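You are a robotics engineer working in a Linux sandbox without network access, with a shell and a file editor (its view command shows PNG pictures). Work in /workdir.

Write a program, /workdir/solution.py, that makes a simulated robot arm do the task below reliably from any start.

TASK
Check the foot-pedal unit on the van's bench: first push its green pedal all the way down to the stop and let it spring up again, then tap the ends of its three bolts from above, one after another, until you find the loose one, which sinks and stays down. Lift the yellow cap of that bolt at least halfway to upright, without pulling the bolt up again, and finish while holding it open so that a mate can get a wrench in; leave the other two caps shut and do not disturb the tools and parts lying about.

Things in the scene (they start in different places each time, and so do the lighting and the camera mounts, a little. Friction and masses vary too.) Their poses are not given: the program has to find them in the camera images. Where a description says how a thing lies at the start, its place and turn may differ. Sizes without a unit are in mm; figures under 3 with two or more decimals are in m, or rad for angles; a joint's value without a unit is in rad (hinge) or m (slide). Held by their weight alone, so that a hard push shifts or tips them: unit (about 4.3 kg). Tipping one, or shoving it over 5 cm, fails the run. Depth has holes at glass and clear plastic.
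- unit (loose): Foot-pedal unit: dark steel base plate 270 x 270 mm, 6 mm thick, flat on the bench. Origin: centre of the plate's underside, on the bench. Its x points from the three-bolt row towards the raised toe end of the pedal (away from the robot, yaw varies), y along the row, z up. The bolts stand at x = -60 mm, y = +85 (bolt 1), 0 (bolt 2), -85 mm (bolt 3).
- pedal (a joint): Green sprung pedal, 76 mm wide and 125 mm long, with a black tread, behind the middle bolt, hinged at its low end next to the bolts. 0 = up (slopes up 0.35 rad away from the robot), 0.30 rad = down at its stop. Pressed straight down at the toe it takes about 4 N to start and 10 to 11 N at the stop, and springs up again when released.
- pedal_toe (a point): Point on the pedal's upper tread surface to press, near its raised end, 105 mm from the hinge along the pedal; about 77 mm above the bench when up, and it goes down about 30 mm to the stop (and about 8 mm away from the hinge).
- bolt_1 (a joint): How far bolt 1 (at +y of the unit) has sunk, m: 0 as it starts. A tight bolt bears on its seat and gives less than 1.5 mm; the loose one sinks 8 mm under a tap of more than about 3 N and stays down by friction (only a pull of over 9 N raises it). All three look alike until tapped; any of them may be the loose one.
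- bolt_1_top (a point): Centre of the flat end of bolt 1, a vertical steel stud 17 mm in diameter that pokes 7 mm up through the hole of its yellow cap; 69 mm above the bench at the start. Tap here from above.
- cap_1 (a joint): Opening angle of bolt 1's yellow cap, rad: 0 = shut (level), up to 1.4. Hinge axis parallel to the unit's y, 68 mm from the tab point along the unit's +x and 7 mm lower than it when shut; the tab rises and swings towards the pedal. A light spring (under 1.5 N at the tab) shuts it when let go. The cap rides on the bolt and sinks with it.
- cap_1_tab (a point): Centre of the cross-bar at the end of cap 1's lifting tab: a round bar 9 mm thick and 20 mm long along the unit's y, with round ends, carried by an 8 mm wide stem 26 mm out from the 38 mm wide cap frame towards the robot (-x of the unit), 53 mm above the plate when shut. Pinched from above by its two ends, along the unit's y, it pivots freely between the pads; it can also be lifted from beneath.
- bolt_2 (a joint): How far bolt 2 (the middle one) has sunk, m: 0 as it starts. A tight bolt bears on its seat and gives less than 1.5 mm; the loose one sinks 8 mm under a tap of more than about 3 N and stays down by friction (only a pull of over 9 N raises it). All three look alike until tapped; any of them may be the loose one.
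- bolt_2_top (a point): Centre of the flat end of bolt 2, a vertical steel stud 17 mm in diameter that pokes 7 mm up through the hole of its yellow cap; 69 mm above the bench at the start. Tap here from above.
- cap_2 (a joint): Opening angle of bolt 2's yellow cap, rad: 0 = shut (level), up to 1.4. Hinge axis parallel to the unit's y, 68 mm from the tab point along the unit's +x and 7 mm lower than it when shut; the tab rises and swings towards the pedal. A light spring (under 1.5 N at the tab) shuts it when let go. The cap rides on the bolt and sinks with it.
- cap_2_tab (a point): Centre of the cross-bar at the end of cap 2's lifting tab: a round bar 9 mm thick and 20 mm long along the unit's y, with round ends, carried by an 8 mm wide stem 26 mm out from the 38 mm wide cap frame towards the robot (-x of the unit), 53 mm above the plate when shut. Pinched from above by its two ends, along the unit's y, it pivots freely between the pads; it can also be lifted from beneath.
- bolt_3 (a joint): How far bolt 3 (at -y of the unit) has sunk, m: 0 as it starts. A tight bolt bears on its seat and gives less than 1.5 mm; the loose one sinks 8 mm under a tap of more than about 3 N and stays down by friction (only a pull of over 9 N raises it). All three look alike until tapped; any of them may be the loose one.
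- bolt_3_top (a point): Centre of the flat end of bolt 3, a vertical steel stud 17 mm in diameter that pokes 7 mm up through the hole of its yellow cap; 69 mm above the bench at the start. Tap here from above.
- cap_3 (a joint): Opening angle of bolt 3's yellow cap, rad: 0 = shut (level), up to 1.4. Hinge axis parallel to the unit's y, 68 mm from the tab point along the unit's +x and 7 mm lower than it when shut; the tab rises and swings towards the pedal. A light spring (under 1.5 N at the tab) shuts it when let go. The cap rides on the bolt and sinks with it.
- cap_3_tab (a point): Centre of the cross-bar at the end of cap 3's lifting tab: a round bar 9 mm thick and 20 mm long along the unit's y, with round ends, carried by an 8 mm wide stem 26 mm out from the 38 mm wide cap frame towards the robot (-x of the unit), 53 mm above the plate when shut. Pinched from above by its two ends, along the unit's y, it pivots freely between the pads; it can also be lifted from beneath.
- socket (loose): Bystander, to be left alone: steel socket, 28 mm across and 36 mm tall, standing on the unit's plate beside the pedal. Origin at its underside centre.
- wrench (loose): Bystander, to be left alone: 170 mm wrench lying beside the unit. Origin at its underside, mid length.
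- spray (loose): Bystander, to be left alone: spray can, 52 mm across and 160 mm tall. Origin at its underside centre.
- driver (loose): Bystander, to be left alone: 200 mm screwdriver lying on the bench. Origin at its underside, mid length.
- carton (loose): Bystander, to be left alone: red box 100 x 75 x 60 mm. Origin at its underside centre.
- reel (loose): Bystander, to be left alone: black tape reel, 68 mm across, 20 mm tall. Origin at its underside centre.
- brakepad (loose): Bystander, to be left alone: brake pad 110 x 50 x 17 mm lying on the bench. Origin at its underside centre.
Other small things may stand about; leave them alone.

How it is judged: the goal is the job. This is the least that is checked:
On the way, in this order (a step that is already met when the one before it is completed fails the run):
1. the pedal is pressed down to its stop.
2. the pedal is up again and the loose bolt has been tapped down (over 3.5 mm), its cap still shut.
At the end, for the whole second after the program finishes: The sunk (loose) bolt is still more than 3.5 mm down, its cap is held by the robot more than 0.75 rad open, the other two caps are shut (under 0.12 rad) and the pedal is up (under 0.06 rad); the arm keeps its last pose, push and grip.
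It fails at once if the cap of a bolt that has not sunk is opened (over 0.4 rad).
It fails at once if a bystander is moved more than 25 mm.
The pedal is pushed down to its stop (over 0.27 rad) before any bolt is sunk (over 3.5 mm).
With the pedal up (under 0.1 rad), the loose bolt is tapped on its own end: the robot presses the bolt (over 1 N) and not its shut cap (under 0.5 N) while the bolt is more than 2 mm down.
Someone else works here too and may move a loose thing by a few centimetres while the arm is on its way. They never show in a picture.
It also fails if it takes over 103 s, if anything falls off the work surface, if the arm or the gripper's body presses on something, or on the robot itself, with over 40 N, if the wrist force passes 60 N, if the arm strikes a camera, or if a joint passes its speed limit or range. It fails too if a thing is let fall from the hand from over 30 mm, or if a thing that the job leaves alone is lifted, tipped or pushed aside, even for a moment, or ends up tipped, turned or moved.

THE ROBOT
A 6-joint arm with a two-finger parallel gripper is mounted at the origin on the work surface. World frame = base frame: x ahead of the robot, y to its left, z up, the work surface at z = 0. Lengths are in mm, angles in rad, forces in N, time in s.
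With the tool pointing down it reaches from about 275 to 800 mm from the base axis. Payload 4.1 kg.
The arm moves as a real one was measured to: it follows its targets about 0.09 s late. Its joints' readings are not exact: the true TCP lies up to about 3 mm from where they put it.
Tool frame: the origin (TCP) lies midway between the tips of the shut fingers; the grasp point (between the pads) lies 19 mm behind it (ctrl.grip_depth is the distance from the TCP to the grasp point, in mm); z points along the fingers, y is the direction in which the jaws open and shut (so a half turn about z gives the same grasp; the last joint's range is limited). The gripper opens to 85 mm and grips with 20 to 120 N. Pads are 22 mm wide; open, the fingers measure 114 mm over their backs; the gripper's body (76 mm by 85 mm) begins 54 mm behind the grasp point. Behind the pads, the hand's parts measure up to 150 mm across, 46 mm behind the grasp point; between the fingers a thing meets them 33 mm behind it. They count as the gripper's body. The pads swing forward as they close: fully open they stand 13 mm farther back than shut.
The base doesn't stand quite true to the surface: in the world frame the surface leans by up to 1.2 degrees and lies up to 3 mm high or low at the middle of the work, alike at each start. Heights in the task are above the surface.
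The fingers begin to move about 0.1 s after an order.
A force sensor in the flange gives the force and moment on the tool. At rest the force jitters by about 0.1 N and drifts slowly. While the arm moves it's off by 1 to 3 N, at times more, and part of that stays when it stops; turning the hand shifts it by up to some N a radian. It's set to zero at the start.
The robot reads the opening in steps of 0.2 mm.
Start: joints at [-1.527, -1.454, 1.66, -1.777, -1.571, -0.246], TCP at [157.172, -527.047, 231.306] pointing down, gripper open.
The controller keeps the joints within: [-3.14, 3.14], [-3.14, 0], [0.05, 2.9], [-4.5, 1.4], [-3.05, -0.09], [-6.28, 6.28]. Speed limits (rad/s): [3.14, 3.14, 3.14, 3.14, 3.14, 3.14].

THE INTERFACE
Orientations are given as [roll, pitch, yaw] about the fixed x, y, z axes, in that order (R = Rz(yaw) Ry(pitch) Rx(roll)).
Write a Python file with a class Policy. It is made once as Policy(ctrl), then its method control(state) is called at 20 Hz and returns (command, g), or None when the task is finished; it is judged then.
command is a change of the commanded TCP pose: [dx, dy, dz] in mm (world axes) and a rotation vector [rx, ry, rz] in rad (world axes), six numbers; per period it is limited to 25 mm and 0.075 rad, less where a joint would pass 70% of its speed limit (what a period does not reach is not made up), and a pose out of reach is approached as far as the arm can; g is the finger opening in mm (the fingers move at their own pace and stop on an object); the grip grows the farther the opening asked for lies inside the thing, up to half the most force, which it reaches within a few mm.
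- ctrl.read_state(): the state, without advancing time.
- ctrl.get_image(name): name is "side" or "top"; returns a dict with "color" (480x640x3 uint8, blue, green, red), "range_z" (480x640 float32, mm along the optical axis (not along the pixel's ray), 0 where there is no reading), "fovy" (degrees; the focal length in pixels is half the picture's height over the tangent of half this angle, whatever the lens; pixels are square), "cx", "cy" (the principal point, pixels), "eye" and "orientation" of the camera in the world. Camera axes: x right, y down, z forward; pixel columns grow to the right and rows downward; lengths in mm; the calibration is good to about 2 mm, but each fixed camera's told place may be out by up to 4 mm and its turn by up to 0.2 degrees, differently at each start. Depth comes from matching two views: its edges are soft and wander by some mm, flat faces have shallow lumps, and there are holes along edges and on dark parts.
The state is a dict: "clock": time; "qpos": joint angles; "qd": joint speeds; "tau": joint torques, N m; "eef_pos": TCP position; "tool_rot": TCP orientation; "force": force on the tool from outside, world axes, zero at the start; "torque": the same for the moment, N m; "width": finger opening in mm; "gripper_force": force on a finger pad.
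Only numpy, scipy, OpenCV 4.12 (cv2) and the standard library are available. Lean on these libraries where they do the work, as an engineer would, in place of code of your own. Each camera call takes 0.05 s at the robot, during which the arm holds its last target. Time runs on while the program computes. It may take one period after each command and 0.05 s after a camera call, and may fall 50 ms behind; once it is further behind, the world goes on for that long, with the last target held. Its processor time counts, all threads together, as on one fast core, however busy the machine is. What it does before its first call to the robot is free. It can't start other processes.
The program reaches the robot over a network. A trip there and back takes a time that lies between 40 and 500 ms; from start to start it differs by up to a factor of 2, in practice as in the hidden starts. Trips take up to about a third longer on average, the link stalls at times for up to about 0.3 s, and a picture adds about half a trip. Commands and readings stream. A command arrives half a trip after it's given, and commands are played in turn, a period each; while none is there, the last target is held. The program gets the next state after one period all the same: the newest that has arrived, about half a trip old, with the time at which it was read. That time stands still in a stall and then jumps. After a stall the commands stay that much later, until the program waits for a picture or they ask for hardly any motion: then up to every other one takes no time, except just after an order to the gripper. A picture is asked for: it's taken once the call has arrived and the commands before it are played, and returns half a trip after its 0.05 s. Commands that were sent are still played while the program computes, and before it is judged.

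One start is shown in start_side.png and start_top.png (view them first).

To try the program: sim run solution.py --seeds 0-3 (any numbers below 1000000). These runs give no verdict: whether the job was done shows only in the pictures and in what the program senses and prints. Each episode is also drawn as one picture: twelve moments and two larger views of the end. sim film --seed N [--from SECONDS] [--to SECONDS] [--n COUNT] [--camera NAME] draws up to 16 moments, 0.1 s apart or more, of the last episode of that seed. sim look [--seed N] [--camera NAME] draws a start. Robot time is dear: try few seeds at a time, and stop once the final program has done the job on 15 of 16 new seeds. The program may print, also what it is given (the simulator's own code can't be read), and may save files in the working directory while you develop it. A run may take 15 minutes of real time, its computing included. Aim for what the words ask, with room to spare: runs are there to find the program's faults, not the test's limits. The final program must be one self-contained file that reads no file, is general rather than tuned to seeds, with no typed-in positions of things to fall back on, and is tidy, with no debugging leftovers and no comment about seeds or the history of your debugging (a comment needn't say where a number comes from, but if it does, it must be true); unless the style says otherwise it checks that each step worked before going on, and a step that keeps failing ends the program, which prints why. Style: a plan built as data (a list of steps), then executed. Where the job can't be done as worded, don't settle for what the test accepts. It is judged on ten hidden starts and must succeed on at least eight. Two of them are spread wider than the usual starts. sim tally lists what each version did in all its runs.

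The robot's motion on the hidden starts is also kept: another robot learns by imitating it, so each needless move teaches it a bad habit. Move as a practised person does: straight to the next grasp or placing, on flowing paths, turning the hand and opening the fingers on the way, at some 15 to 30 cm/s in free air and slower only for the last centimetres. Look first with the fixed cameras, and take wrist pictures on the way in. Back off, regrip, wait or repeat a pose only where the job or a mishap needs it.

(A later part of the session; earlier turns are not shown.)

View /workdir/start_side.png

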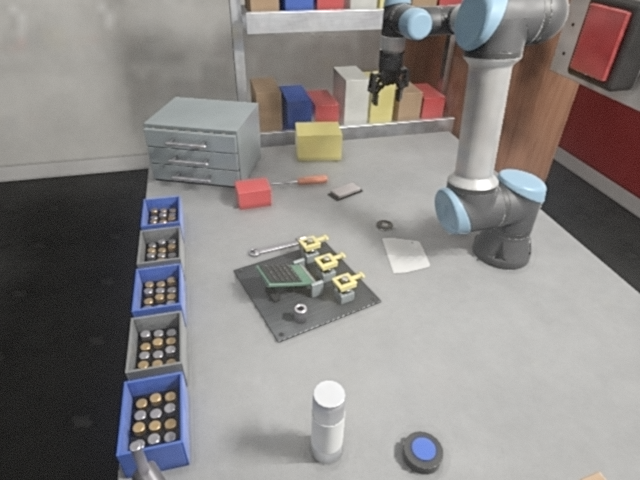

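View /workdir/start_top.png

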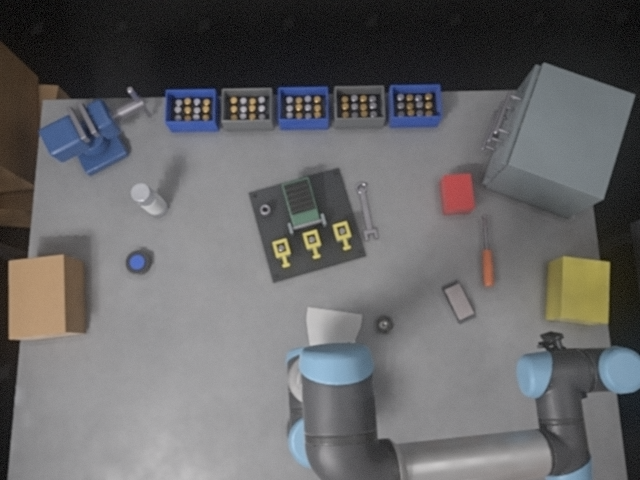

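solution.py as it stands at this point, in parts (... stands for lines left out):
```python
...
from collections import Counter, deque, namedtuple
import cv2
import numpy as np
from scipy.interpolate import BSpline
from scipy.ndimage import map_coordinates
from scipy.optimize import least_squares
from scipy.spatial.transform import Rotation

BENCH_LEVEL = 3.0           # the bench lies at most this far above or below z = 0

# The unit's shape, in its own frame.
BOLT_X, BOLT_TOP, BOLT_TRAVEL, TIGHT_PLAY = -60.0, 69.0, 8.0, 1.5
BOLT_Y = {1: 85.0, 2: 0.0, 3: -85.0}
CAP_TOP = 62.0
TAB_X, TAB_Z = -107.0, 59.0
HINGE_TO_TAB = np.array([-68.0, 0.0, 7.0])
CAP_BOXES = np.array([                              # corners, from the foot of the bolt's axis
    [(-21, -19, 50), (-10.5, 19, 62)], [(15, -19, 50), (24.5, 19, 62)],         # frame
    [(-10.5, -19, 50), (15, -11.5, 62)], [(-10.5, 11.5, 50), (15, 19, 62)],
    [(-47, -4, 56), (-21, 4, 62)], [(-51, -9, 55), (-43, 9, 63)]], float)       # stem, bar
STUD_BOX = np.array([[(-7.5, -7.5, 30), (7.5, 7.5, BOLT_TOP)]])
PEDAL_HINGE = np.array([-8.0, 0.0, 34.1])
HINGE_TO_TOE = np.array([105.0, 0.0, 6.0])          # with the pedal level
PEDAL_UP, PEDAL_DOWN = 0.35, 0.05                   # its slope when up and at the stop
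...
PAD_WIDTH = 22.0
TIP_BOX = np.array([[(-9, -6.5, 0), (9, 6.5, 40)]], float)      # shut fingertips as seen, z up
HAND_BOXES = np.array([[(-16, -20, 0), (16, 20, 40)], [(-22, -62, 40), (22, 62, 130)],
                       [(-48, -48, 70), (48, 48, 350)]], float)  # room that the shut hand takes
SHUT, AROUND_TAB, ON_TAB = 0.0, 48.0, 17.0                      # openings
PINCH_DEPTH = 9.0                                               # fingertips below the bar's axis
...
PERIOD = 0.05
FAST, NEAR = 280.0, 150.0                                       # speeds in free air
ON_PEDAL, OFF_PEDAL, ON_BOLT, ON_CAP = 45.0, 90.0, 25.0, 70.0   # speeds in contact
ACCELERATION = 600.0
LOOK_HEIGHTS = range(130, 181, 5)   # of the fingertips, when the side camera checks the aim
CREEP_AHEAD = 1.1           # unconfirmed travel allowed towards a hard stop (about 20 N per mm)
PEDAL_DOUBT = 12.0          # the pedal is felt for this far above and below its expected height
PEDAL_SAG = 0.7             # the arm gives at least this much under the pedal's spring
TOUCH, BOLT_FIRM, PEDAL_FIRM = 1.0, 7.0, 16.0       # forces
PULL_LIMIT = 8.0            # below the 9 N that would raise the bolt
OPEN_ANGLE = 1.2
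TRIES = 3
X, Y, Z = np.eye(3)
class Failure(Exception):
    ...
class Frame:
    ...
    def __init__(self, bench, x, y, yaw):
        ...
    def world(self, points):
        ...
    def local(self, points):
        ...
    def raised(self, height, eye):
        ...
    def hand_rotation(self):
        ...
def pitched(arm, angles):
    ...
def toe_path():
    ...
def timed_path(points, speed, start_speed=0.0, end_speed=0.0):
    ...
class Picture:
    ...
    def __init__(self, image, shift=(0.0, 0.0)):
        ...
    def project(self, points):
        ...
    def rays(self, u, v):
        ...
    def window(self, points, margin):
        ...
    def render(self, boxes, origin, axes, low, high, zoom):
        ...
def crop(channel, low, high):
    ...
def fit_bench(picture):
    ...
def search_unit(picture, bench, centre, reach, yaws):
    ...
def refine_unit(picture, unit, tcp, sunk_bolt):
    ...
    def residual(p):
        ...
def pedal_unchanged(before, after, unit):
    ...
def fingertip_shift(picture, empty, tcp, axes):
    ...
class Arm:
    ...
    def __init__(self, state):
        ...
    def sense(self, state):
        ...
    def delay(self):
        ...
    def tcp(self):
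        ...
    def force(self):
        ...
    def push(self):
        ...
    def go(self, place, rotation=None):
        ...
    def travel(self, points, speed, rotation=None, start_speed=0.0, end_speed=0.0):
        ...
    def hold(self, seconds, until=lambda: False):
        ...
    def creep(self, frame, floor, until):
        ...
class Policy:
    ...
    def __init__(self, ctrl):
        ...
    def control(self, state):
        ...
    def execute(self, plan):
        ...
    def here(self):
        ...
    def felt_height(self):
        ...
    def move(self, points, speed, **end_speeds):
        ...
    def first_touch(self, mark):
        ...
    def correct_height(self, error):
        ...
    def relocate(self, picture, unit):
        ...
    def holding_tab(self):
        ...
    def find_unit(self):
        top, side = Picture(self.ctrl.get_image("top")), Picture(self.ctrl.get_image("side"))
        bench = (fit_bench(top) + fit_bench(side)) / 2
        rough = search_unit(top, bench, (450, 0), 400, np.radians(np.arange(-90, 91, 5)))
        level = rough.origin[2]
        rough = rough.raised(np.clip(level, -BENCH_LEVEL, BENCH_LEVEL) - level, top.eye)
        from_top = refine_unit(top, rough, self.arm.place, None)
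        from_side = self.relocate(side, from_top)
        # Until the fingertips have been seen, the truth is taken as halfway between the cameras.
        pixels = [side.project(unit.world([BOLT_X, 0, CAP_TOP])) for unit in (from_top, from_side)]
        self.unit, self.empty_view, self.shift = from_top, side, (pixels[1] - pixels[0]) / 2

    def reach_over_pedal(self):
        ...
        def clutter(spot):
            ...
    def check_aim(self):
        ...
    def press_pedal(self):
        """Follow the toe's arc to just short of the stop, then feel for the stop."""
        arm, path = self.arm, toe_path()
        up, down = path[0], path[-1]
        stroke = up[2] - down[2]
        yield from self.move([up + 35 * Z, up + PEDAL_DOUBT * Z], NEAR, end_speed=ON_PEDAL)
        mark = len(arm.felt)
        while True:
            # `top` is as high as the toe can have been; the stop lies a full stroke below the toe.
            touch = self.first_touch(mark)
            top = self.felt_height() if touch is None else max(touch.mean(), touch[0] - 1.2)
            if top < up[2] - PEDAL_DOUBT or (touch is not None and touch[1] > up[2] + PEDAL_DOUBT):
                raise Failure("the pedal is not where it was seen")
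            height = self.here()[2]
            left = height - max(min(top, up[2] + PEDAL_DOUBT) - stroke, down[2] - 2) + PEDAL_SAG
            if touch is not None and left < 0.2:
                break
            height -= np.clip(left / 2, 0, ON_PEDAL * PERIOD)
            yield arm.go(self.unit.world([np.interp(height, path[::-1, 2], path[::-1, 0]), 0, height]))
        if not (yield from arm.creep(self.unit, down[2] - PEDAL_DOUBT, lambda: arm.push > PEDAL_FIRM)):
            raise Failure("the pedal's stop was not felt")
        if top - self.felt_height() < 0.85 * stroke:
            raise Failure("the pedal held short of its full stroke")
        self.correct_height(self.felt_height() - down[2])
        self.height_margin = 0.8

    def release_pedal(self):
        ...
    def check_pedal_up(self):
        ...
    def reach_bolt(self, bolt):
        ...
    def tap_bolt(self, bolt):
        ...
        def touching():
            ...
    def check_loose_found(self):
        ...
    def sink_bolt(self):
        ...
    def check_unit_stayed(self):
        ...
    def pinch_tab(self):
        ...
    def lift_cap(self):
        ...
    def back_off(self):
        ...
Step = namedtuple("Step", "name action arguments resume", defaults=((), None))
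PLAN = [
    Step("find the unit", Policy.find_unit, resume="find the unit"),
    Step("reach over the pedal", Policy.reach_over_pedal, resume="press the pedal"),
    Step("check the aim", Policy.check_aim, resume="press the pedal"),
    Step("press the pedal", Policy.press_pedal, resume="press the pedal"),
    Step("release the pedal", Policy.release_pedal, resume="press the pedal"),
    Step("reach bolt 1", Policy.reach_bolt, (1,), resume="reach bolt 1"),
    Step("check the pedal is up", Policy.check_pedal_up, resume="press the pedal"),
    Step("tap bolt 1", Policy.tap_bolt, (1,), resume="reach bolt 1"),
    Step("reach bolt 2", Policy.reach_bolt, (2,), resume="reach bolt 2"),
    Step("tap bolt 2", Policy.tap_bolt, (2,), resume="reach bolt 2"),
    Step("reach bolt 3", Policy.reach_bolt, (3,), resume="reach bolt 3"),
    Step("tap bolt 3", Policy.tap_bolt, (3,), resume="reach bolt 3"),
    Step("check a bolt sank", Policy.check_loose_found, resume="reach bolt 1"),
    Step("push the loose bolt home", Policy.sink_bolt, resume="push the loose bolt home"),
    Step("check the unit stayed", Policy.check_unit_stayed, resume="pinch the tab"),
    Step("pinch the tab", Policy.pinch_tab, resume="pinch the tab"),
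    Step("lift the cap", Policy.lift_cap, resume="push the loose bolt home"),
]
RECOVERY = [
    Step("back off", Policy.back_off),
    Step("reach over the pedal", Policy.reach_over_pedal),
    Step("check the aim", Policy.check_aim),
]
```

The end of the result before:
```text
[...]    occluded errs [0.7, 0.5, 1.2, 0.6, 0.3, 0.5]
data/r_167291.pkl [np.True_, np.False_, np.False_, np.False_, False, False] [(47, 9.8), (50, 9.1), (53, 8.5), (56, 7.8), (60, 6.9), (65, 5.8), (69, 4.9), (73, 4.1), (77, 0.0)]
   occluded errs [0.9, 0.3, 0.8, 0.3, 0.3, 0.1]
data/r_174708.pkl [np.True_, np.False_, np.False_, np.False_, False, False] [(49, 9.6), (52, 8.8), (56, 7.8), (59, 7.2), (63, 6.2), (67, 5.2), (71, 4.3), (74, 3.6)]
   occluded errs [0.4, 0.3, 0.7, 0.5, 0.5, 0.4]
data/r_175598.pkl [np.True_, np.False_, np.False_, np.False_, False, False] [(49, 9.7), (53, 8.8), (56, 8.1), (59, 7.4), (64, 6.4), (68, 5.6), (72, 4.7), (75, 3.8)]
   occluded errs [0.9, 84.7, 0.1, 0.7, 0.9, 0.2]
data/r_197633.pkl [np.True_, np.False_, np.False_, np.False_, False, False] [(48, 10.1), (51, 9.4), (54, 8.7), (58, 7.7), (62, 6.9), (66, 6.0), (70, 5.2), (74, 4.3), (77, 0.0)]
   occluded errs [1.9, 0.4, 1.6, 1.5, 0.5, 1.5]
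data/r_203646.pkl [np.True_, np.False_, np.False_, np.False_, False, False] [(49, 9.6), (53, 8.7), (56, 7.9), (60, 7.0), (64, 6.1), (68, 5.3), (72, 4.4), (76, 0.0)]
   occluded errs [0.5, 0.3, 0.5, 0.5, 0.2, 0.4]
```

```bash
cd /workdir; cat > inj_tail.py <<'E'

_D=Policy
def _shift(self,dx,dy,dyaw=0):
    u=self.unit;self.unit=Frame(u.bench,*u.world([dx,dy,0])[:2],u.pose[2]+dyaw);print('  INJECT',dx,dy,dyaw)
_done=set()
def _inject(step):
    def act(self,*a):
        first=step.name not in _done;_done.add(step.name);A=MODE=='A'
        if first and not A and step.name=='check the unit stayed': raise Failure('injected')
        for i,c in enumerate(step.action(self,*a)):
            yield c
            if first and A and step.name=='lift the cap' and i==20: raise Failure('injected')
        if first and step.name=='find the unit': _shift(self,30 if A else -35,-25 if A else 20,.15 if A else -.15)
        if first and step.name=='check the aim': _shift(self,-22 if A else 0,14 if A else -60)
    return step._replace(action=act)
PLAN=[_inject(s) for s in PLAN]
E
rm data/r_*; (cat solution.py dev_tail.py; echo "MODE='A'"; cat inj_tail.py) > injA.py; (cat solution.py dev_tail.py; echo "MODE='B'"; cat inj_tail.py) > injB.py; sim run injA.py --seeds 10; sim run injB.py --seeds 11
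```

```text
seed 10: ran (28.35 s, 0.18 s of it while the program computed)
  peaks (forces smoothed over 0.04 s; joint_speed as a share of its limit): {'wrist_N': 57.56, 'joint_speed': 0.24}
  printed:
      find the unit              0.00+0.00 dly 0.70 peak 0 pose [590.5  -2.4  -3.2] tilt [ 0.17 -0.25] shift [0.6 0.2]
      INJECT 30 -25 0.15
      reach over the pedal       0.00+4.04 dly 0.40 peak 0
      check the aim              4.04+0.62 dly 0.40 peak 0 moved [-27.4  27.5   0. ] -8.27 shift [1.  1.2] h 130
      INJECT -22 14 0
    press the pedal: the pedal held short of its full stroke
      back off                   6.62+0.85 dly 0.40 peak 55
      reach over the pedal       7.47+0.55 dly 0.40 peak 0
      check the aim              8.02+0.57 dly 0.40 peak 0 moved [ 22.1 -14.1   0. ] -0.12 shift [0.7 1.2] h 175
      press the pedal            8.59+2.09 dly 0.35 peak 17 moved [0.9 4.6 3.9] 0.00 shift [0.7 1.2] touch 74.7 cmd 43.0
      release the pedal          10.68+0.46 dly 0.35 peak 24
      reach bolt 1               11.14+0.99 dly 0.40 peak 9
      tap bolt 1                 12.13+1.45 dly 0.40 peak 3 moved [-0.1 -0.6 -0.5] 0.00 shift [0.7 1.2]
      push the loose bolt home   13.58+0.68 dly 0.40 peak 3
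      pinch the tab              14.27+1.45 dly 0.40 peak 38
    lift the cap: injected
      back off                   16.77+2.24 dly 0.40 peak 39
      reach over the pedal       19.01+1.21 dly 0.40 peak 0
      check the aim              20.22+0.57 dly 0.40 peak 0 moved [-0.9 -0.2  0. ] 0.13 shift [0.5 1.2] h 165
      push the loose bolt home   20.79+2.47 dly 0.40 peak 3
      pinch the tab              23.26+1.44 dly 0.40 peak 38
      lift the cap               24.70+1.80 dly 0.40 peak 39 give 0.0 F [-2.2 -0.3 -0.5] w 17.3
    Done: bolt 1 is loose and its cap is held open.
    /workdir/data/r_202244.pkl
seed 10 drawn, picture: /workdir/pics/film_16_10.png
1 run
seed 11: ran (26.15 s, 0.28 s of it while the program computed)
  peaks (forces smoothed over 0.04 s; joint_speed as a share of its limit): {'wrist_N': 25.62, 'joint_speed': 0.21}
  printed:
      find the unit              0.00+0.00 dly 0.70 peak 0 pose [553.   44.4 -31.8] tilt [ 0.22 -0.37] shift [-1.9  0. ]
      INJECT -35 20 -0.15
      reach over the pedal       0.00+4.14 dly 0.50 peak 0
      check the aim              4.14+0.81 dly 0.50 peak 0 moved [40.7 -9.8 -0. ] 8.31 shift [-1.7 -1. ] h 180
      INJECT 0 -60 0
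    press the pedal: the pedal is not where it was seen
      back off                   6.96+0.84 dly 1.10 peak 0
      reach over the pedal       7.80+0.26 dly 0.50 peak 0
      check the aim              8.06+0.81 dly 0.50 peak 0 moved [ 0.6 59.6  0. ] 0.04 shift [-1.5 -0.8] h 130
      press the pedal            8.87+2.45 dly 0.50 peak 16 moved [ 0.4 -1.3 -1.3] 0.00 shift [-1.5 -0.8] touch 75.2 cmd 42.9
      release the pedal          11.32+0.45 dly 0.50 peak 25
      reach bolt 1               11.77+1.01 dly 0.50 peak 11
      tap bolt 1                 12.78+1.19 dly 0.50 peak 7 moved [ 0.  -0.1 -0.1] 0.00 shift [-1.5 -0.8]
      reach bolt 2               13.97+0.80 dly 0.50 peak 19
      tap bolt 2                 14.77+1.41 dly 0.50 peak 3 moved [ 0.  -0.1 -0.1] 0.00 shift [-1.5 -0.8]
      push the loose bolt home   16.18+0.86 dly 0.50 peak 3
    check the unit stayed: injected
      back off                   17.03+0.70 dly 0.50 peak 3
      reach over the pedal       17.73+0.95 dly 0.50 peak 0
      check the aim              18.68+0.78 dly 0.50 peak 0 moved [-0.2  0.4 -0. ] -0.05 shift [-1.5 -0.8] h 145
      pinch the tab              19.46+2.70 dly 0.50 peak 39
      lift the cap               22.16+1.90 dly 0.50 peak 39 give 0.6 F [-3.1  2.1 -1. ] w 17.3
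    Done: bolt 2 is loose and its cap is held open.
    /workdir/data/r_173642.pkl
seed 11 drawn, picture: /workdir/pics/film_17_11.png
1 run
```

```bash
cd /workdir; python3 - <<'E'
s=open('solution.py').read()
def rep(a,b):
    global s
    assert s.count(a)==1,a
    s=s.replace(a,b)
rep("BENCH_LEVEL = 3.0           # the bench lies at most this far above or below z = 0\n\n","")
rep('''        level = rough.origin[2]
        rough = rough.raised(np.clip(level, -BENCH_LEVEL, BENCH_LEVEL) - level, top.eye)
''','''        # Depth errs by more than the bench can differ from z = 0, so its height is trusted only in part.
        rough = rough.raised(-0.7 * rough.origin[2], top.eye)
''')
rep("down[2] - 2) + PEDAL_SAG","down[2] - 1) + PEDAL_SAG")
open('solution.py','w').write(s)
E
cat > t8.py <<'E'
from solution import *
import pickle,glob
out=[]
for fn in sorted(glob.glob('data/r_*')):
    log,pics,bench,pose=pickle.load(open(fn,'rb'));u=Frame(bench,*pose)
    aim=[p for p in pics if 'aim' in p[0]][-1];sh=fingertip_shift(Picture(aim[2]),Picture(pics[1][2]),aim[3],u.axes)
    P=Picture(pics[-1][2],sh);tcp=pics[-1][3];y=round(u.local(tcp)[1]/85)*85
    lo,hi=P.window(u.world([[-20,y-25,40],[-75,y+25,40],[-20,y-25,110],[-75,y+25,110]]),4);seen=crop(P.yellow,lo,hi)
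    vis=P.render(np.array([[(-11,-25,0),(11,25,100)]],float),tcp,u.axes,lo,hi,1)<0;best=[]
    for s in np.arange(0,13,1.):
      for a in np.arange(.9,1.4,.025):
        R=Rotation.from_rotvec([0,a,0]).as_matrix().T@u.axes;h=u.world([-39,y,52-s]);o=h-np.array([21,0,52])@R
        m=cv2.GaussianBlur(cv2.resize((P.render(CAP_BOXES,o,R,lo,hi,2)>=0)*1.,tuple(hi-lo),interpolation=cv2.INTER_AREA),(0,0),2.1)
        core=vis&(cv2.dilate(m,np.ones((5,5)))>.1)
        best.append((np.corrcoef(m[core],seen[core])[0,1],s,a))
    print(fn,np.round(max(best),2))
E
python3 t8.py; cat solution.py
```

```text
data/r_173642.pkl [0.94 9.   1.2 ]
data/r_202244.pkl [ 0.92 12.    1.13]
"""Foot-pedal unit check: press the pedal, tap for the loose bolt, hold its cap open.

The unit is located by fitting a model of its three yellow caps to the pictures. The side
camera is corrected against the robot's own fingertips, and heights are corrected by touch.
The job itself is the list PLAN at the end of the file. Units: mm, rad, N, s.
"""
from collections import Counter, deque, namedtuple

import cv2
import numpy as np
from scipy.interpolate import BSpline
from scipy.ndimage import map_coordinates
from scipy.optimize import least_squares
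from scipy.spatial.transform import Rotation

# The unit's shape, in its own frame.
BOLT_X, BOLT_TOP, BOLT_TRAVEL, TIGHT_PLAY = -60.0, 69.0, 8.0, 1.5
BOLT_Y = {1: 85.0, 2: 0.0, 3: -85.0}
CAP_TOP = 62.0
TAB_X, TAB_Z = -107.0, 59.0
HINGE_TO_TAB = np.array([-68.0, 0.0, 7.0])
CAP_BOXES = np.array([                              # corners, from the foot of the bolt's axis
    [(-21, -19, 50), (-10.5, 19, 62)], [(15, -19, 50), (24.5, 19, 62)],         # frame
    [(-10.5, -19, 50), (15, -11.5, 62)], [(-10.5, 11.5, 50), (15, 19, 62)],
    [(-47, -4, 56), (-21, 4, 62)], [(-51, -9, 55), (-43, 9, 63)]], float)       # stem, bar
STUD_BOX = np.array([[(-7.5, -7.5, 30), (7.5, 7.5, BOLT_TOP)]])
PEDAL_HINGE = np.array([-8.0, 0.0, 34.1])
HINGE_TO_TOE = np.array([105.0, 0.0, 6.0])          # with the pedal level
PEDAL_UP, PEDAL_DOWN = 0.35, 0.05                   # its slope when up and at the stop

# The hand.
PAD_WIDTH = 22.0
TIP_BOX = np.array([[(-9, -6.5, 0), (9, 6.5, 40)]], float)      # shut fingertips as seen, z up
HAND_BOXES = np.array([[(-16, -20, 0), (16, 20, 40)], [(-22, -62, 40), (22, 62, 130)],
                       [(-48, -48, 70), (48, 48, 350)]], float)  # room that the shut hand takes
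SHUT, AROUND_TAB, ON_TAB = 0.0, 48.0, 17.0                      # openings
PINCH_DEPTH = 9.0                                               # fingertips below the bar's axis

# Motion and touch.
PERIOD = 0.05
FAST, NEAR = 280.0, 150.0                                       # speeds in free air
ON_PEDAL, OFF_PEDAL, ON_BOLT, ON_CAP = 45.0, 90.0, 25.0, 70.0   # speeds in contact
ACCELERATION = 600.0
LOOK_HEIGHTS = range(130, 181, 5)   # of the fingertips, when the side camera checks the aim
CREEP_AHEAD = 1.1           # unconfirmed travel allowed towards a hard stop (about 20 N per mm)
PEDAL_DOUBT = 12.0          # the pedal is felt for this far above and below its expected height
PEDAL_SAG = 0.7             # the arm gives at least this much under the pedal's spring
TOUCH, BOLT_FIRM, PEDAL_FIRM = 1.0, 7.0, 16.0       # forces
PULL_LIMIT = 8.0            # below the 9 N that would raise the bolt
OPEN_ANGLE = 1.2
TRIES = 3

X, Y, Z = np.eye(3)


class Failure(Exception):
    """A step did not have its effect."""


# ---------------------------------------------------------------------------- geometry

class Frame:
    """A frame standing on the bench, which is the plane z = bench . (x, y, 1)."""

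    def __init__(self, bench, x, y, yaw):
        self.bench, self.pose = bench, np.array([x, y, yaw], float)
        up = np.array([-bench[0], -bench[1], 1.0])
        up /= np.linalg.norm(up)
        left = np.cross(up, [np.cos(yaw), np.sin(yaw), 0.0])
        left /= np.linalg.norm(left)
        self.axes = np.array([np.cross(left, up), left, up])
        self.origin = np.array([x, y, bench @ [x, y, 1.0]])

    def world(self, points):
        return np.asarray(points, float) @ self.axes + self.origin

    def local(self, points):
        return (np.asarray(points, float) - self.origin) @ self.axes.T

    def raised(self, height, eye):
        """The frame on a bench higher by `height`, its caps on the same line of sight."""
        sight = self.world([BOLT_X, 0, CAP_TOP]) - eye
        slide = sight * height / (sight @ self.axes[2])
        return Frame(self.bench + height * Z, *(self.pose + slide * (1, 1, 0)))

    def hand_rotation(self):
        """Fingers pointing down, jaws opening along the frame's y."""
        return Rotation.from_matrix(self.axes.T * (1, -1, -1))


def pitched(arm, angles):
    """`arm` turned about +y by each of `angles`."""
    return Rotation.from_rotvec(np.multiply.outer(angles, Y)).apply(arm)


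def toe_path():
    """TCP places, from pedal up to pedal down, with the fingertips' front edge on the toe."""
    slopes = np.linspace(PEDAL_UP, PEDAL_DOWN, 12)
    return PEDAL_HINGE + pitched(HINGE_TO_TOE, -slopes) - PAD_WIDTH / 2 * X


def timed_path(points, speed, start_speed=0.0, end_speed=0.0):
    """One place per period along the spline with these control points."""
    degree = min(3, len(points) - 1)
    knots = np.r_[np.zeros(degree), np.linspace(0, 1, len(points) - degree + 1), np.ones(degree)]
    curve = BSpline(knots, np.asarray(points, float), degree)(np.linspace(0, 1, 200))
    chords = np.diff(curve, axis=0)
    lengths = np.linalg.norm(chords, axis=1) + 1e-6
    along = np.cumsum(lengths) - lengths / 2
    bend = np.linalg.norm(np.gradient(chords / lengths[:, None], along, axis=0), axis=1)
    limit = np.minimum(speed ** 2, 2 * ACCELERATION / (bend + 1e-9))    # on the squared speed
    limit = np.r_[start_speed ** 2, limit, end_speed ** 2]
    gaps = abs(along[:, None] - np.r_[0, along, lengths.sum()])
    times = np.r_[0, np.cumsum(lengths / np.sqrt((limit + 2 * ACCELERATION * gaps).min(1)))]
    ticks = np.linspace(0, times[-1], int(np.ceil(times[-1] / PERIOD)) + 1)[1:]
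    return np.column_stack([np.interp(ticks, times, column) for column in curve.T])


# ---------------------------------------------------------------------------- vision

class Picture:
    """A camera image with its pinhole model; `shift` corrects the model, in pixels."""

    def __init__(self, image, shift=(0.0, 0.0)):
        blue, green, red = cv2.split(image["color"].astype(np.float32))
        self.grey = 0.114 * blue + 0.587 * green + 0.299 * red
        self.yellow = np.minimum(green, red) - blue
        self.green = green - (red + blue) / 2
        self.depth = image["range_z"]
        self.eye = np.asarray(image["eye"], float)
        self.rot = Rotation.from_euler("xyz", image["orientation"]).as_matrix()
        self.focal = self.depth.shape[0] / 2 / np.tan(np.radians(image["fovy"]) / 2)
        self.centre = np.array([image["cx"], image["cy"]]) + shift

    def project(self, points):
        seen = (points - self.eye) @ self.rot
        return seen[..., :2] / seen[..., 2:] * self.focal + self.centre

    def rays(self, u, v):
        x, y = (u - self.centre[0]) / self.focal, (v - self.centre[1]) / self.focal
        return np.stack([x, y, np.ones_like(x)], -1) @ self.rot.T

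    def window(self, points, margin):
        """First and one-past-last pixel (u, v) of a rectangle around the points."""
        uv = self.project(points.reshape(-1, 3))
        low, high = np.floor(uv.min(0) - margin), np.ceil(uv.max(0) + margin)
        if (low < 0).any() or (high > self.depth.shape[::-1]).any():
            raise Failure("the unit is not wholly in the picture")
        return low.astype(int), high.astype(int)

    def render(self, boxes, origin, axes, low, high, zoom):
        """Index of the box seen (-1: none) at `zoom` samples per pixel of the window."""
        v, u = (np.mgrid[zoom * low[1]:zoom * high[1], zoom * low[0]:zoom * high[0]] + 0.5) / zoom - 0.5
        rays = (self.rays(u, v) @ axes.T).transpose(2, 0, 1)
        nearest, hit = np.full(u.shape, np.inf), np.full(u.shape, -1)
        for index, box in enumerate(boxes - axes @ (self.eye - origin)):
            a, b = box[:, :, None, None] / rays
            enter, leave = np.minimum(a, b).max(0), np.maximum(a, b).min(0)
            front = (enter < leave) & (enter < nearest)
            nearest[front], hit[front] = enter[front], index
        return hit


def crop(channel, low, high):
    return channel[low[1]:high[1], low[0]:high[0]]


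def fit_bench(picture):
    """The bench plane within the arm's reach, from depth."""
    v, u = 4 * np.array(np.nonzero(picture.depth[::4, ::4]))
    points = picture.eye + picture.rays(u, v) * picture.depth[v, u][:, None]
    reach = np.hypot(points[:, 0], points[:, 1])
    points = points[(reach > 250) & (reach < 800) & (points[:, 0] > 150) & (abs(points[:, 2]) < 30)]
    design = np.c_[points[:, :2], np.ones(len(points))]
    keep = np.ones(len(points), bool)
    for tolerance in (15, 8, 6, 6):
        plane = np.linalg.lstsq(design[keep], points[keep, 2], rcond=None)[0]
        keep = abs(design @ plane - points[:, 2]) < tolerance
    return plane


def search_unit(picture, bench, centre, reach, yaws):
    """Rough frame of the unit: the best match of the row of caps in a plan view."""
    cell, half, zoom = 4.0, 32, 4
    offsets = np.arange(-reach - half * cell, reach + half * cell + 1, cell)
    x, y = np.meshgrid(centre[0] + offsets, centre[1] + offsets, indexing="ij")
    z = bench[0] * x + bench[1] * y + bench[2] + TAB_Z
    pixels = picture.project(np.dstack([x, y, z])).astype(np.float32)
    plan = cv2.remap(picture.yellow, pixels, None, cv2.INTER_LINEAR).clip(0, 150)
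    plan[::2] += 8          # a faint pattern keeps blank areas from scoring well
    outlines = np.array([[(x0, y0 + row), (x1, y0 + row), (x1, y1 + row), (x0, y1 + row)]
                         for row in BOLT_Y.values() for (x0, y0, _), (x1, y1, _) in CAP_BOXES])
    best_score, best = 0.55, None
    for yaw in yaws:
        turn = np.array([[np.cos(yaw), np.sin(yaw)], [-np.sin(yaw), np.cos(yaw)]])
        fine = np.zeros((zoom * (2 * half + 1),) * 2, np.float32)
        for outline in (outlines @ turn)[..., ::-1] * zoom / cell + (len(fine) - 1) / 2:
            cv2.fillConvexPoly(fine, np.rint(outline).astype(np.int32), 1.0)
        template = cv2.resize(fine, None, fx=1 / zoom, fy=1 / zoom, interpolation=cv2.INTER_AREA)
        scores = cv2.matchTemplate(plan, cv2.GaussianBlur(template, (0, 0), 1.3), cv2.TM_CCOEFF_NORMED)
        _, score, _, (j, i) = cv2.minMaxLoc(scores)
        if score > best_score:
            middle = np.array([x[i + half, 0], y[0, j + half]])
            best_score, best = score, Frame(bench, *(middle - BOLT_X * turn[0]), yaw)
    if best is None:
        raise Failure("the three yellow caps are not to be seen")
    return best


def refine_unit(picture, unit, tcp, sunk_bolt):
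    """Frame of the unit to a fraction of a pixel: drawn caps fitted to the picture's yellow."""
    feet = np.array([(BOLT_X, y, -BOLT_TRAVEL * (bolt == sunk_bolt)) for bolt, y in BOLT_Y.items()])
    bounds = np.array([(x, y, z) for x in (-52, 25) for y in (-19, 19) for z in (50, CAP_TOP)])
    low, high = picture.window(unit.world(feet[:, None] + bounds), 7)
    layers = np.zeros((len(feet), *(high - low)[::-1]))
    for layer, foot in zip(layers, feet):
        a, b = picture.window(unit.world(foot + bounds), 2)
        hit = picture.render(np.r_[STUD_BOX, CAP_BOXES], unit.world(foot), unit.axes, a, b, 2)
        crop(layer, a - low, b - low)[:] = cv2.resize((hit > 0) * 1.0, tuple(b - a), interpolation=cv2.INTER_AREA)
        layer[:] = cv2.GaussianBlur(layer, (0, 0), 2.1)     # colour is this soft in the pictures
    in_view = picture.render(HAND_BOXES, tcp, unit.axes, low, high, 1) < 0
    v, u = np.nonzero((layers.sum(0) > 0.01) & in_view)
    if len(v) < 300:
        raise Failure("the hand hides the caps")
    seen = crop(picture.yellow, low, high)[v, u]
    middles = feet + (-8, 0, CAP_TOP)
    drawn = picture.project(unit.world(middles))

    def residual(p):
        shifts = picture.project(Frame(unit.bench, *(unit.pose + p[:3])).world(middles)) - drawn
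        return p[6] - seen + sum(gain * map_coordinates(layer, [v - dv, u - du], order=1)
                                 for gain, layer, (du, dv) in zip(p[3:6], layers, shifts))

    gain = np.percentile(seen, 95)
    fit = least_squares(residual, [0.1, 0.1, 0.001, gain, gain, gain, 0], loss="soft_l1", f_scale=5,
                        x_scale=[1, 1, 0.01, 10, 10, 10, 5], ftol=1e-4, max_nfev=15)
    if np.std(fit.fun) > 0.5 * np.std(seen):
        raise Failure("the caps in the picture do not fit their model")
    return Frame(unit.bench, *(unit.pose + fit.x[:3]))


def pedal_unchanged(before, after, unit):
    """Whether the raised end of the pedal shows in the same place in both pictures."""
    search = 4
    end = PEDAL_HINGE + pitched(HINGE_TO_TOE, -PEDAL_UP) + [(x, y, x / 3) for x in (-25, 20) for y in (-38, 38)]
    low, high = before.window(unit.world(end), 2 * search)
    scores = cv2.matchTemplate(crop(after.green, low, high), crop(before.green, low + search, high - search),
                               cv2.TM_CCOEFF_NORMED)
    _, score, _, place = cv2.minMaxLoc(scores)
    return score > 0.6 and max(abs(np.array(place) - search)) <= 1


def fingertip_shift(picture, empty, tcp, axes):
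    """Pixels from where the shut fingertips should show to where they do; None if unclear.

    `empty` is a picture from the same camera, taken before the hand came.
    """
    zoom, search = 6, 6
    corners = np.array([(x, y, 0) for x in TIP_BOX[0, :, 0] for y in TIP_BOX[0, :, 1]])
    low, high = picture.window(tcp + corners @ axes, 2)
    drawn = picture.render(TIP_BOX, tcp, axes, low, high, zoom) < 0
    template = cv2.GaussianBlur(drawn.astype(np.float32), (0, 0), 0.6 * zoom)
    a, b = low - search, high + search
    light = crop(picture.grey, a, b) / np.maximum(crop(empty.grey, a, b), 1)
    light = cv2.resize(light.clip(0, 1.2), None, fx=zoom, fy=zoom, interpolation=cv2.INTER_CUBIC)
    _, score, _, place = cv2.minMaxLoc(cv2.matchTemplate(light, template, cv2.TM_CCOEFF_NORMED))
    shift = np.array(place) / zoom - search
    return shift if score > 0.85 and abs(shift).max() < search - 0.5 else None


# ---------------------------------------------------------------------------- the arm

class Arm:
    """Keeps the commanded pose and what the hand feels. Its moves yield one command a period."""

    def __init__(self, state):
        self.state, self.fresh = state, True
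        self.place = np.array(state["eef_pos"], float)
        self.rotation = Rotation.from_euler("xyz", state["tool_rot"])
        self.opening = state["width"]
        self.sent = [self.place]
        self.delays = deque([0.7], maxlen=4)
        self.tare = np.zeros(3)
        self.felt = []                      # (TCP, push) of every reading

    def sense(self, state):
        """Take in a reading. During fast moves, also measure how far it trails the commands."""
        elapsed = state["clock"] - self.state["clock"]
        if elapsed < 1.5 * PERIOD and np.linalg.norm(state["eef_pos"] - self.tcp) > 3:
            misses = np.linalg.norm(np.array(self.sent[:-25:-1]) - state["eef_pos"], axis=1)
            self.delays.append((misses.argmin() + 1) * PERIOD)
        self.state, self.fresh = state, elapsed > 0
        self.felt.append((self.tcp, self.push))

    @property
    def delay(self):
        """Time from a command to the reading that shows it."""
< truncated lines 300-324 >
..._speed)
        first = self.rotation
        turn = np.zeros(3) if rotation is None else (rotation * first.inv()).as_rotvec()
        count = max(len(places), int(np.ceil(np.linalg.norm(turn) / 0.04)))
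        for index in range(count):
            share = (index + 1) / count
            yield self.go(places[min(index, len(places) - 1)],
                          Rotation.from_rotvec(turn * share ** 2 * (3 - 2 * share)) * first)

    def hold(self, seconds, until=lambda: False):
        """Keep still for at most `seconds`. Tells whether `until` came true."""
        for _ in range(round(seconds / PERIOD)):
            if until():
                break
            yield self.go(self.place)
        return until()

    def creep(self, frame, floor, until):
        """Edge down to the height `floor`, never far ahead of the readings. Tells whether `until` came true."""
        while not until():
            if frame.local(self.place)[2] <= floor:
                return (yield from self.hold(self.delay + 0.5, until))
            stride = CREEP_AHEAD * PERIOD / self.delay if self.fresh else 0.0
            yield self.go(self.place - stride * frame.axes[2])
        return True


# ---------------------------------------------------------------------------- the job

class Policy:
    """Executes PLAN. An action yields commands, if it needs any, and raises Failure if a check fails."""

    def __init__(self, ctrl):
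        self.ctrl = ctrl
        self.arm = Arm(ctrl.read_state())
        self.unit = None                    # Frame
        self.shift = np.zeros(2)            # correction of the side camera
        self.empty_view = None              # side picture before the hand came
        self.aim_view = None                # side picture in which the unit was last located
        self.last_view = None               # side picture with the loose bolt pushed home
        self.height_margin = 0.0            # how far above a bolt's expected end the creep starts
        self.release_mark = 0               # number of readings when the pedal was released
        self.loose = None                   # number of the loose bolt
        self.cap_path = []                  # places passed while lifting the cap
        self.commands = self.execute(PLAN)

    def control(self, state):
        self.arm.sense(state)
        return next(self.commands, None)

    def execute(self, plan):
        names = [step.name for step in plan]
        pending, failures = deque(plan), Counter()
        while pending:
            step = pending.popleft()
            try:
                yield from step.action(self, *step.arguments) or ()
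            except Failure as failure:
                print(f"{step.name}: {failure}")
                failures[step.name] += 1
                if failures[step.name] >= TRIES:
                    print(f"Giving up: '{step.name}' failed {TRIES} times.")
                    return
                recovery = [part._replace(resume=step.resume) for part in RECOVERY if self.unit is not None]
                pending = deque(recovery + plan[names.index(step.resume):])
        print(f"Done: bolt {self.loose} is loose and its cap is held open.")

    # -- helpers

    def here(self):
        """The commanded TCP in the unit's frame."""
        return self.unit.local(self.arm.place)

    def felt_height(self):
        return self.unit.local(self.arm.tcp)[2]

    def move(self, points, speed, **end_speeds):
        """Travel by control points given in the unit's frame, the hand square to the unit."""
        return self.arm.travel(self.unit.world(points), speed, self.unit.hand_rotation(), **end_speeds)

    def first_touch(self, mark):
        """Heights of the readings just before and after the first touch since reading `mark`, or None."""
        readings = self.arm.felt[mark - 2:]
        for (before, _), (after, push) in zip(readings, readings[1:]):
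            if push > TOUCH:
                return self.unit.local([before, after])[:, 2]
        return None

    def correct_height(self, error):
        self.unit = self.unit.raised(error, self.empty_view.eye)

    def relocate(self, picture, unit):
        yaws = unit.pose[2] + np.radians(np.arange(-24, 25, 4))
        rough = search_unit(picture, unit.bench, unit.world(BOLT_X * X), 64, yaws)
        return refine_unit(picture, rough, self.arm.place, self.loose)

    def holding_tab(self):
        return self.arm.state["gripper_force"] > 8 and 13 < self.arm.state["width"] < 22

    # -- actions

    def find_unit(self):
        top, side = Picture(self.ctrl.get_image("top")), Picture(self.ctrl.get_image("side"))
        bench = (fit_bench(top) + fit_bench(side)) / 2
        rough = search_unit(top, bench, (450, 0), 400, np.radians(np.arange(-90, 91, 5)))
        # Depth errs by more than the bench can differ from z = 0, so its height is trusted only in part.
        rough = rough.raised(-0.7 * rough.origin[2], top.eye)
        from_top = refine_unit(top, rough, self.arm.place, None)
        from_side = self.relocate(side, from_top)
        # Until the fingertips have been seen, the truth is taken as halfway between the cameras.
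        pixels = [side.project(unit.world([BOLT_X, 0, CAP_TOP])) for unit in (from_top, from_side)]
        self.unit, self.empty_view, self.shift = from_top, side, (pixels[1] - pixels[0]) / 2

    def reach_over_pedal(self):
        """Stop on the way down where the side camera has the plainest ground behind the fingertips."""
        def clutter(spot):
            ground = crop(self.empty_view.grey, *self.empty_view.window(self.unit.world(spot), 7))
            return (ground.std() + 10) / (ground.mean() + 1) + spot[2] / 2000

        start = self.here()
        goal = min((np.r_[toe_path()[0, :2], height] for height in LOOK_HEIGHTS), key=clutter)
        cruise = max(start[2], goal[2])
        self.arm.opening = SHUT
        yield from self.move([np.r_[(start + goal)[:2] / 2, cruise], np.r_[goal[:2], cruise], goal], FAST)

    def check_aim(self):
        """Correct the side camera by the fingertips and locate the unit anew, as it may have been moved."""
        yield from self.arm.hold(0.15)      # the arm trails its target
        image = self.ctrl.get_image("side")
        shift = fingertip_shift(Picture(image), self.empty_view, self.arm.place, self.unit.axes)
        if shift is not None:
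            self.shift = shift
        self.aim_view = Picture(image, self.shift)
        self.unit = self.relocate(self.aim_view, self.unit)
        self.arm.sense(self.ctrl.read_state())
        self.arm.tare = np.array(self.arm.state["force"])

    def press_pedal(self):
        """Follow the toe's arc to just short of the stop, then feel for the stop."""
        arm, path = self.arm, toe_path()
        up, down = path[0], path[-1]
        stroke = up[2] - down[2]
        yield from self.move([up + 35 * Z, up + PEDAL_DOUBT * Z], NEAR, end_speed=ON_PEDAL)
        mark = len(arm.felt)
        while True:
            # `top` is as high as the toe can have been; the stop lies a full stroke below the toe.
            touch = self.first_touch(mark)
            top = self.felt_height() if touch is None else max(touch.mean(), touch[0] - 1.2)
            if top < up[2] - PEDAL_DOUBT or (touch is not None and touch[1] > up[2] + PEDAL_DOUBT):
                raise Failure("the pedal is not where it was seen")
            height = self.here()[2]
            left = height - max(min(top, up[2] + PEDAL_DOUBT) - stroke, down[2] - 1) + PEDAL_SAG
            if touch is not None and left < 0.2:
                break
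            height -= np.clip(left / 2, 0, ON_PEDAL * PERIOD)
            yield arm.go(self.unit.world([np.interp(height, path[::-1, 2], path[::-1, 0]), 0, height]))
        if not (yield from arm.creep(self.unit, down[2] - PEDAL_DOUBT, lambda: arm.push > PEDAL_FIRM)):
            raise Failure("the pedal's stop was not felt")
        if top - self.felt_height() < 0.85 * stroke:
            raise Failure("the pedal held short of its full stroke")
        self.correct_height(self.felt_height() - down[2])
        self.height_margin = 0.8

    def release_pedal(self):
        arm, path = self.arm, toe_path()[::-1]
        self.release_mark = len(arm.felt)
        yield from arm.travel(arm.place + (path[1:] - path[0]) @ self.unit.axes, OFF_PEDAL, end_speed=OFF_PEDAL)

    def check_pedal_up(self):
        """The pedal must have followed the fingertips up."""
        lowest_parting = toe_path()[0, 2] - 10
        for place, push in self.arm.felt[self.release_mark:]:
            x, _, z = self.unit.local(place)
            if push < TOUCH and x > PEDAL_HINGE[0] and z < lowest_parting:
                raise Failure("the pedal did not spring back")

    def reach_bolt(self, bolt):
        if self.loose is not None:
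            return
        start, goal = self.here(), np.array([BOLT_X, BOLT_Y[bolt], BOLT_TOP + self.height_margin])
        over = max(start[2], BOLT_TOP + 22)
        speed = np.linalg.norm(self.arm.sent[-1] - self.arm.sent[-2]) / PERIOD
        yield from self.move([np.r_[start[:2], over], np.r_[goal[:2], over], goal], FAST, start_speed=speed)

    def tap_bolt(self, bolt):
        """Press until the bolt either holds or sinks farther than a tight one can."""
        if self.loose is not None:
            return
        arm, unit = self.arm, self.unit

        def touching():
            return arm.push > TOUCH and np.linalg.norm(arm.tcp - arm.place) < 20

        # The search ends well above the cap, so that a miss cannot press on it.
        if not (yield from arm.creep(unit, (BOLT_TOP + CAP_TOP) / 2, touching)):
            raise Failure("no bolt under the fingertips")
        end = self.felt_height()
        if not (yield from arm.creep(unit, end - 3 * TIGHT_PLAY,
                                     lambda: arm.push > BOLT_FIRM or self.felt_height() < end - TIGHT_PLAY)):
            raise Failure("the bolt neither held nor sank")
        if not touching():
            raise Failure("the fingertips slid off the bolt")
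        if arm.push <= BOLT_FIRM:
            self.loose = bolt
        self.correct_height(end - BOLT_TOP)
        self.height_margin = 0.3

    def check_loose_found(self):
        if self.loose is None:
            raise Failure("none of the bolts sank")

    def sink_bolt(self):
        """Push the loose bolt to its seat, and take a picture while the readings catch up."""
        arm, top = self.arm, np.array([BOLT_X, BOLT_Y[self.loose], BOLT_TOP])
        if self.here()[2] > BOLT_TOP:
            yield from self.move([np.r_[top[:2], self.here()[2]], top + 30 * Z, top], NEAR)
        depth = self.here()[2] - (BOLT_TOP - BOLT_TRAVEL)
        yield from arm.travel([arm.place - depth * self.unit.axes[2]], ON_BOLT)
        self.last_view = Picture(self.ctrl.get_image("side"), self.shift)
        arm.sense(self.ctrl.read_state())
        if not (yield from arm.hold(1.0, lambda: self.felt_height() < BOLT_TOP - 0.7 * BOLT_TRAVEL)):
            raise Failure("the bolt stuck on its way down")

    def check_unit_stayed(self):
        if not pedal_unchanged(self.aim_view, self.last_view, self.unit):
            raise Failure("the unit has been moved")

    def pinch_tab(self):
        arm = self.arm
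        start, goal = self.here(), np.array([TAB_X, BOLT_Y[self.loose], TAB_Z - BOLT_TRAVEL - PINCH_DEPTH])
        over = max(start[2], BOLT_TOP + 10)
        route = [np.r_[start[:2], over], np.r_[goal[:2], over + 4], goal + 22 * Z, goal]
        for command in self.move(route, NEAR):
            yield command
            if self.here()[2] > BOLT_TOP - BOLT_TRAVEL + 1.5:
                arm.opening = AROUND_TAB
        arm.tare, arm.opening = np.array(arm.state["force"]), ON_TAB
        if not (yield from arm.hold(arm.delay + 1.0, self.holding_tab)):
            raise Failure("the tab is not between the pads")

    def lift_cap(self):
        """Carry the tab round its hinge, giving way sideways so as not to strain the unit."""
        arm, axes = self.arm, self.unit.axes
        arc = pitched(HINGE_TO_TAB, np.linspace(0, OPEN_ANGLE, 16)) - HINGE_TO_TAB
        places = timed_path(arm.place + arc @ axes, ON_CAP)
        catching_up = [places[-1]] * round(arm.delay / PERIOD + 2)
        self.cap_path, give, pull = [arm.place], 0.0, 0.0
        for place in [*places, *catching_up]:
            _, sideways, upward = axes @ arm.force
            give += 0.2 * PERIOD * (sideways - np.clip(sideways, -2, 2))
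            pull += 0.3 * (-upward - pull)
            if not self.holding_tab():
                raise Failure("the tab slipped from the pads")
            if pull > PULL_LIMIT:
                raise Failure("the cap pulls on its bolt")
            self.cap_path.append(place + give * axes[1])
            yield arm.go(self.cap_path[-1])

    def back_off(self):
        """Lower and let go of the tab, if it is held, and rise clear of the unit."""
        arm = self.arm
        while self.cap_path:
            yield arm.go(self.cap_path.pop())
        if arm.opening == ON_TAB:
            arm.opening = AROUND_TAB
            yield from arm.hold(0.3)
        if self.here()[2] < LOOK_HEIGHTS[0] - 20:
            yield from self.move([np.r_[self.here()[:2], LOOK_HEIGHTS[0]]], NEAR)


# After a failed step, RECOVERY is executed, and then PLAN from the step that `resume` names.
Step = namedtuple("Step", "name action arguments resume", defaults=((), None))

PLAN = [
    Step("find the unit", Policy.find_unit, resume="find the unit"),
    Step("reach over the pedal", Policy.reach_over_pedal, resume="press the pedal"),
    Step("check the aim", Policy.check_aim, resume="press the pedal"),
    Step("press the pedal", Policy.press_pedal, resume="press the pedal"),
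    Step("release the pedal", Policy.release_pedal, resume="press the pedal"),
    Step("reach bolt 1", Policy.reach_bolt, (1,), resume="reach bolt 1"),
    Step("check the pedal is up", Policy.check_pedal_up, resume="press the pedal"),
    Step("tap bolt 1", Policy.tap_bolt, (1,), resume="reach bolt 1"),
    Step("reach bolt 2", Policy.reach_bolt, (2,), resume="reach bolt 2"),
    Step("tap bolt 2", Policy.tap_bolt, (2,), resume="reach bolt 2"),
    Step("reach bolt 3", Policy.reach_bolt, (3,), resume="reach bolt 3"),
    Step("tap bolt 3", Policy.tap_bolt, (3,), resume="reach bolt 3"),
    Step("check a bolt sank", Policy.check_loose_found, resume="reach bolt 1"),
    Step("push the loose bolt home", Policy.sink_bolt, resume="push the loose bolt home"),
    Step("check the unit stayed", Policy.check_unit_stayed, resume="pinch the tab"),
    Step("pinch the tab", Policy.pinch_tab, resume="pinch the tab"),
    Step("lift the cap", Policy.lift_cap, resume="push the loose bolt home"),
]

RECOVERY = [
    Step("back off", Policy.back_off),
    Step("reach over the pedal", Policy.reach_over_pedal),
    Step("check the aim", Policy.check_aim),
]
```

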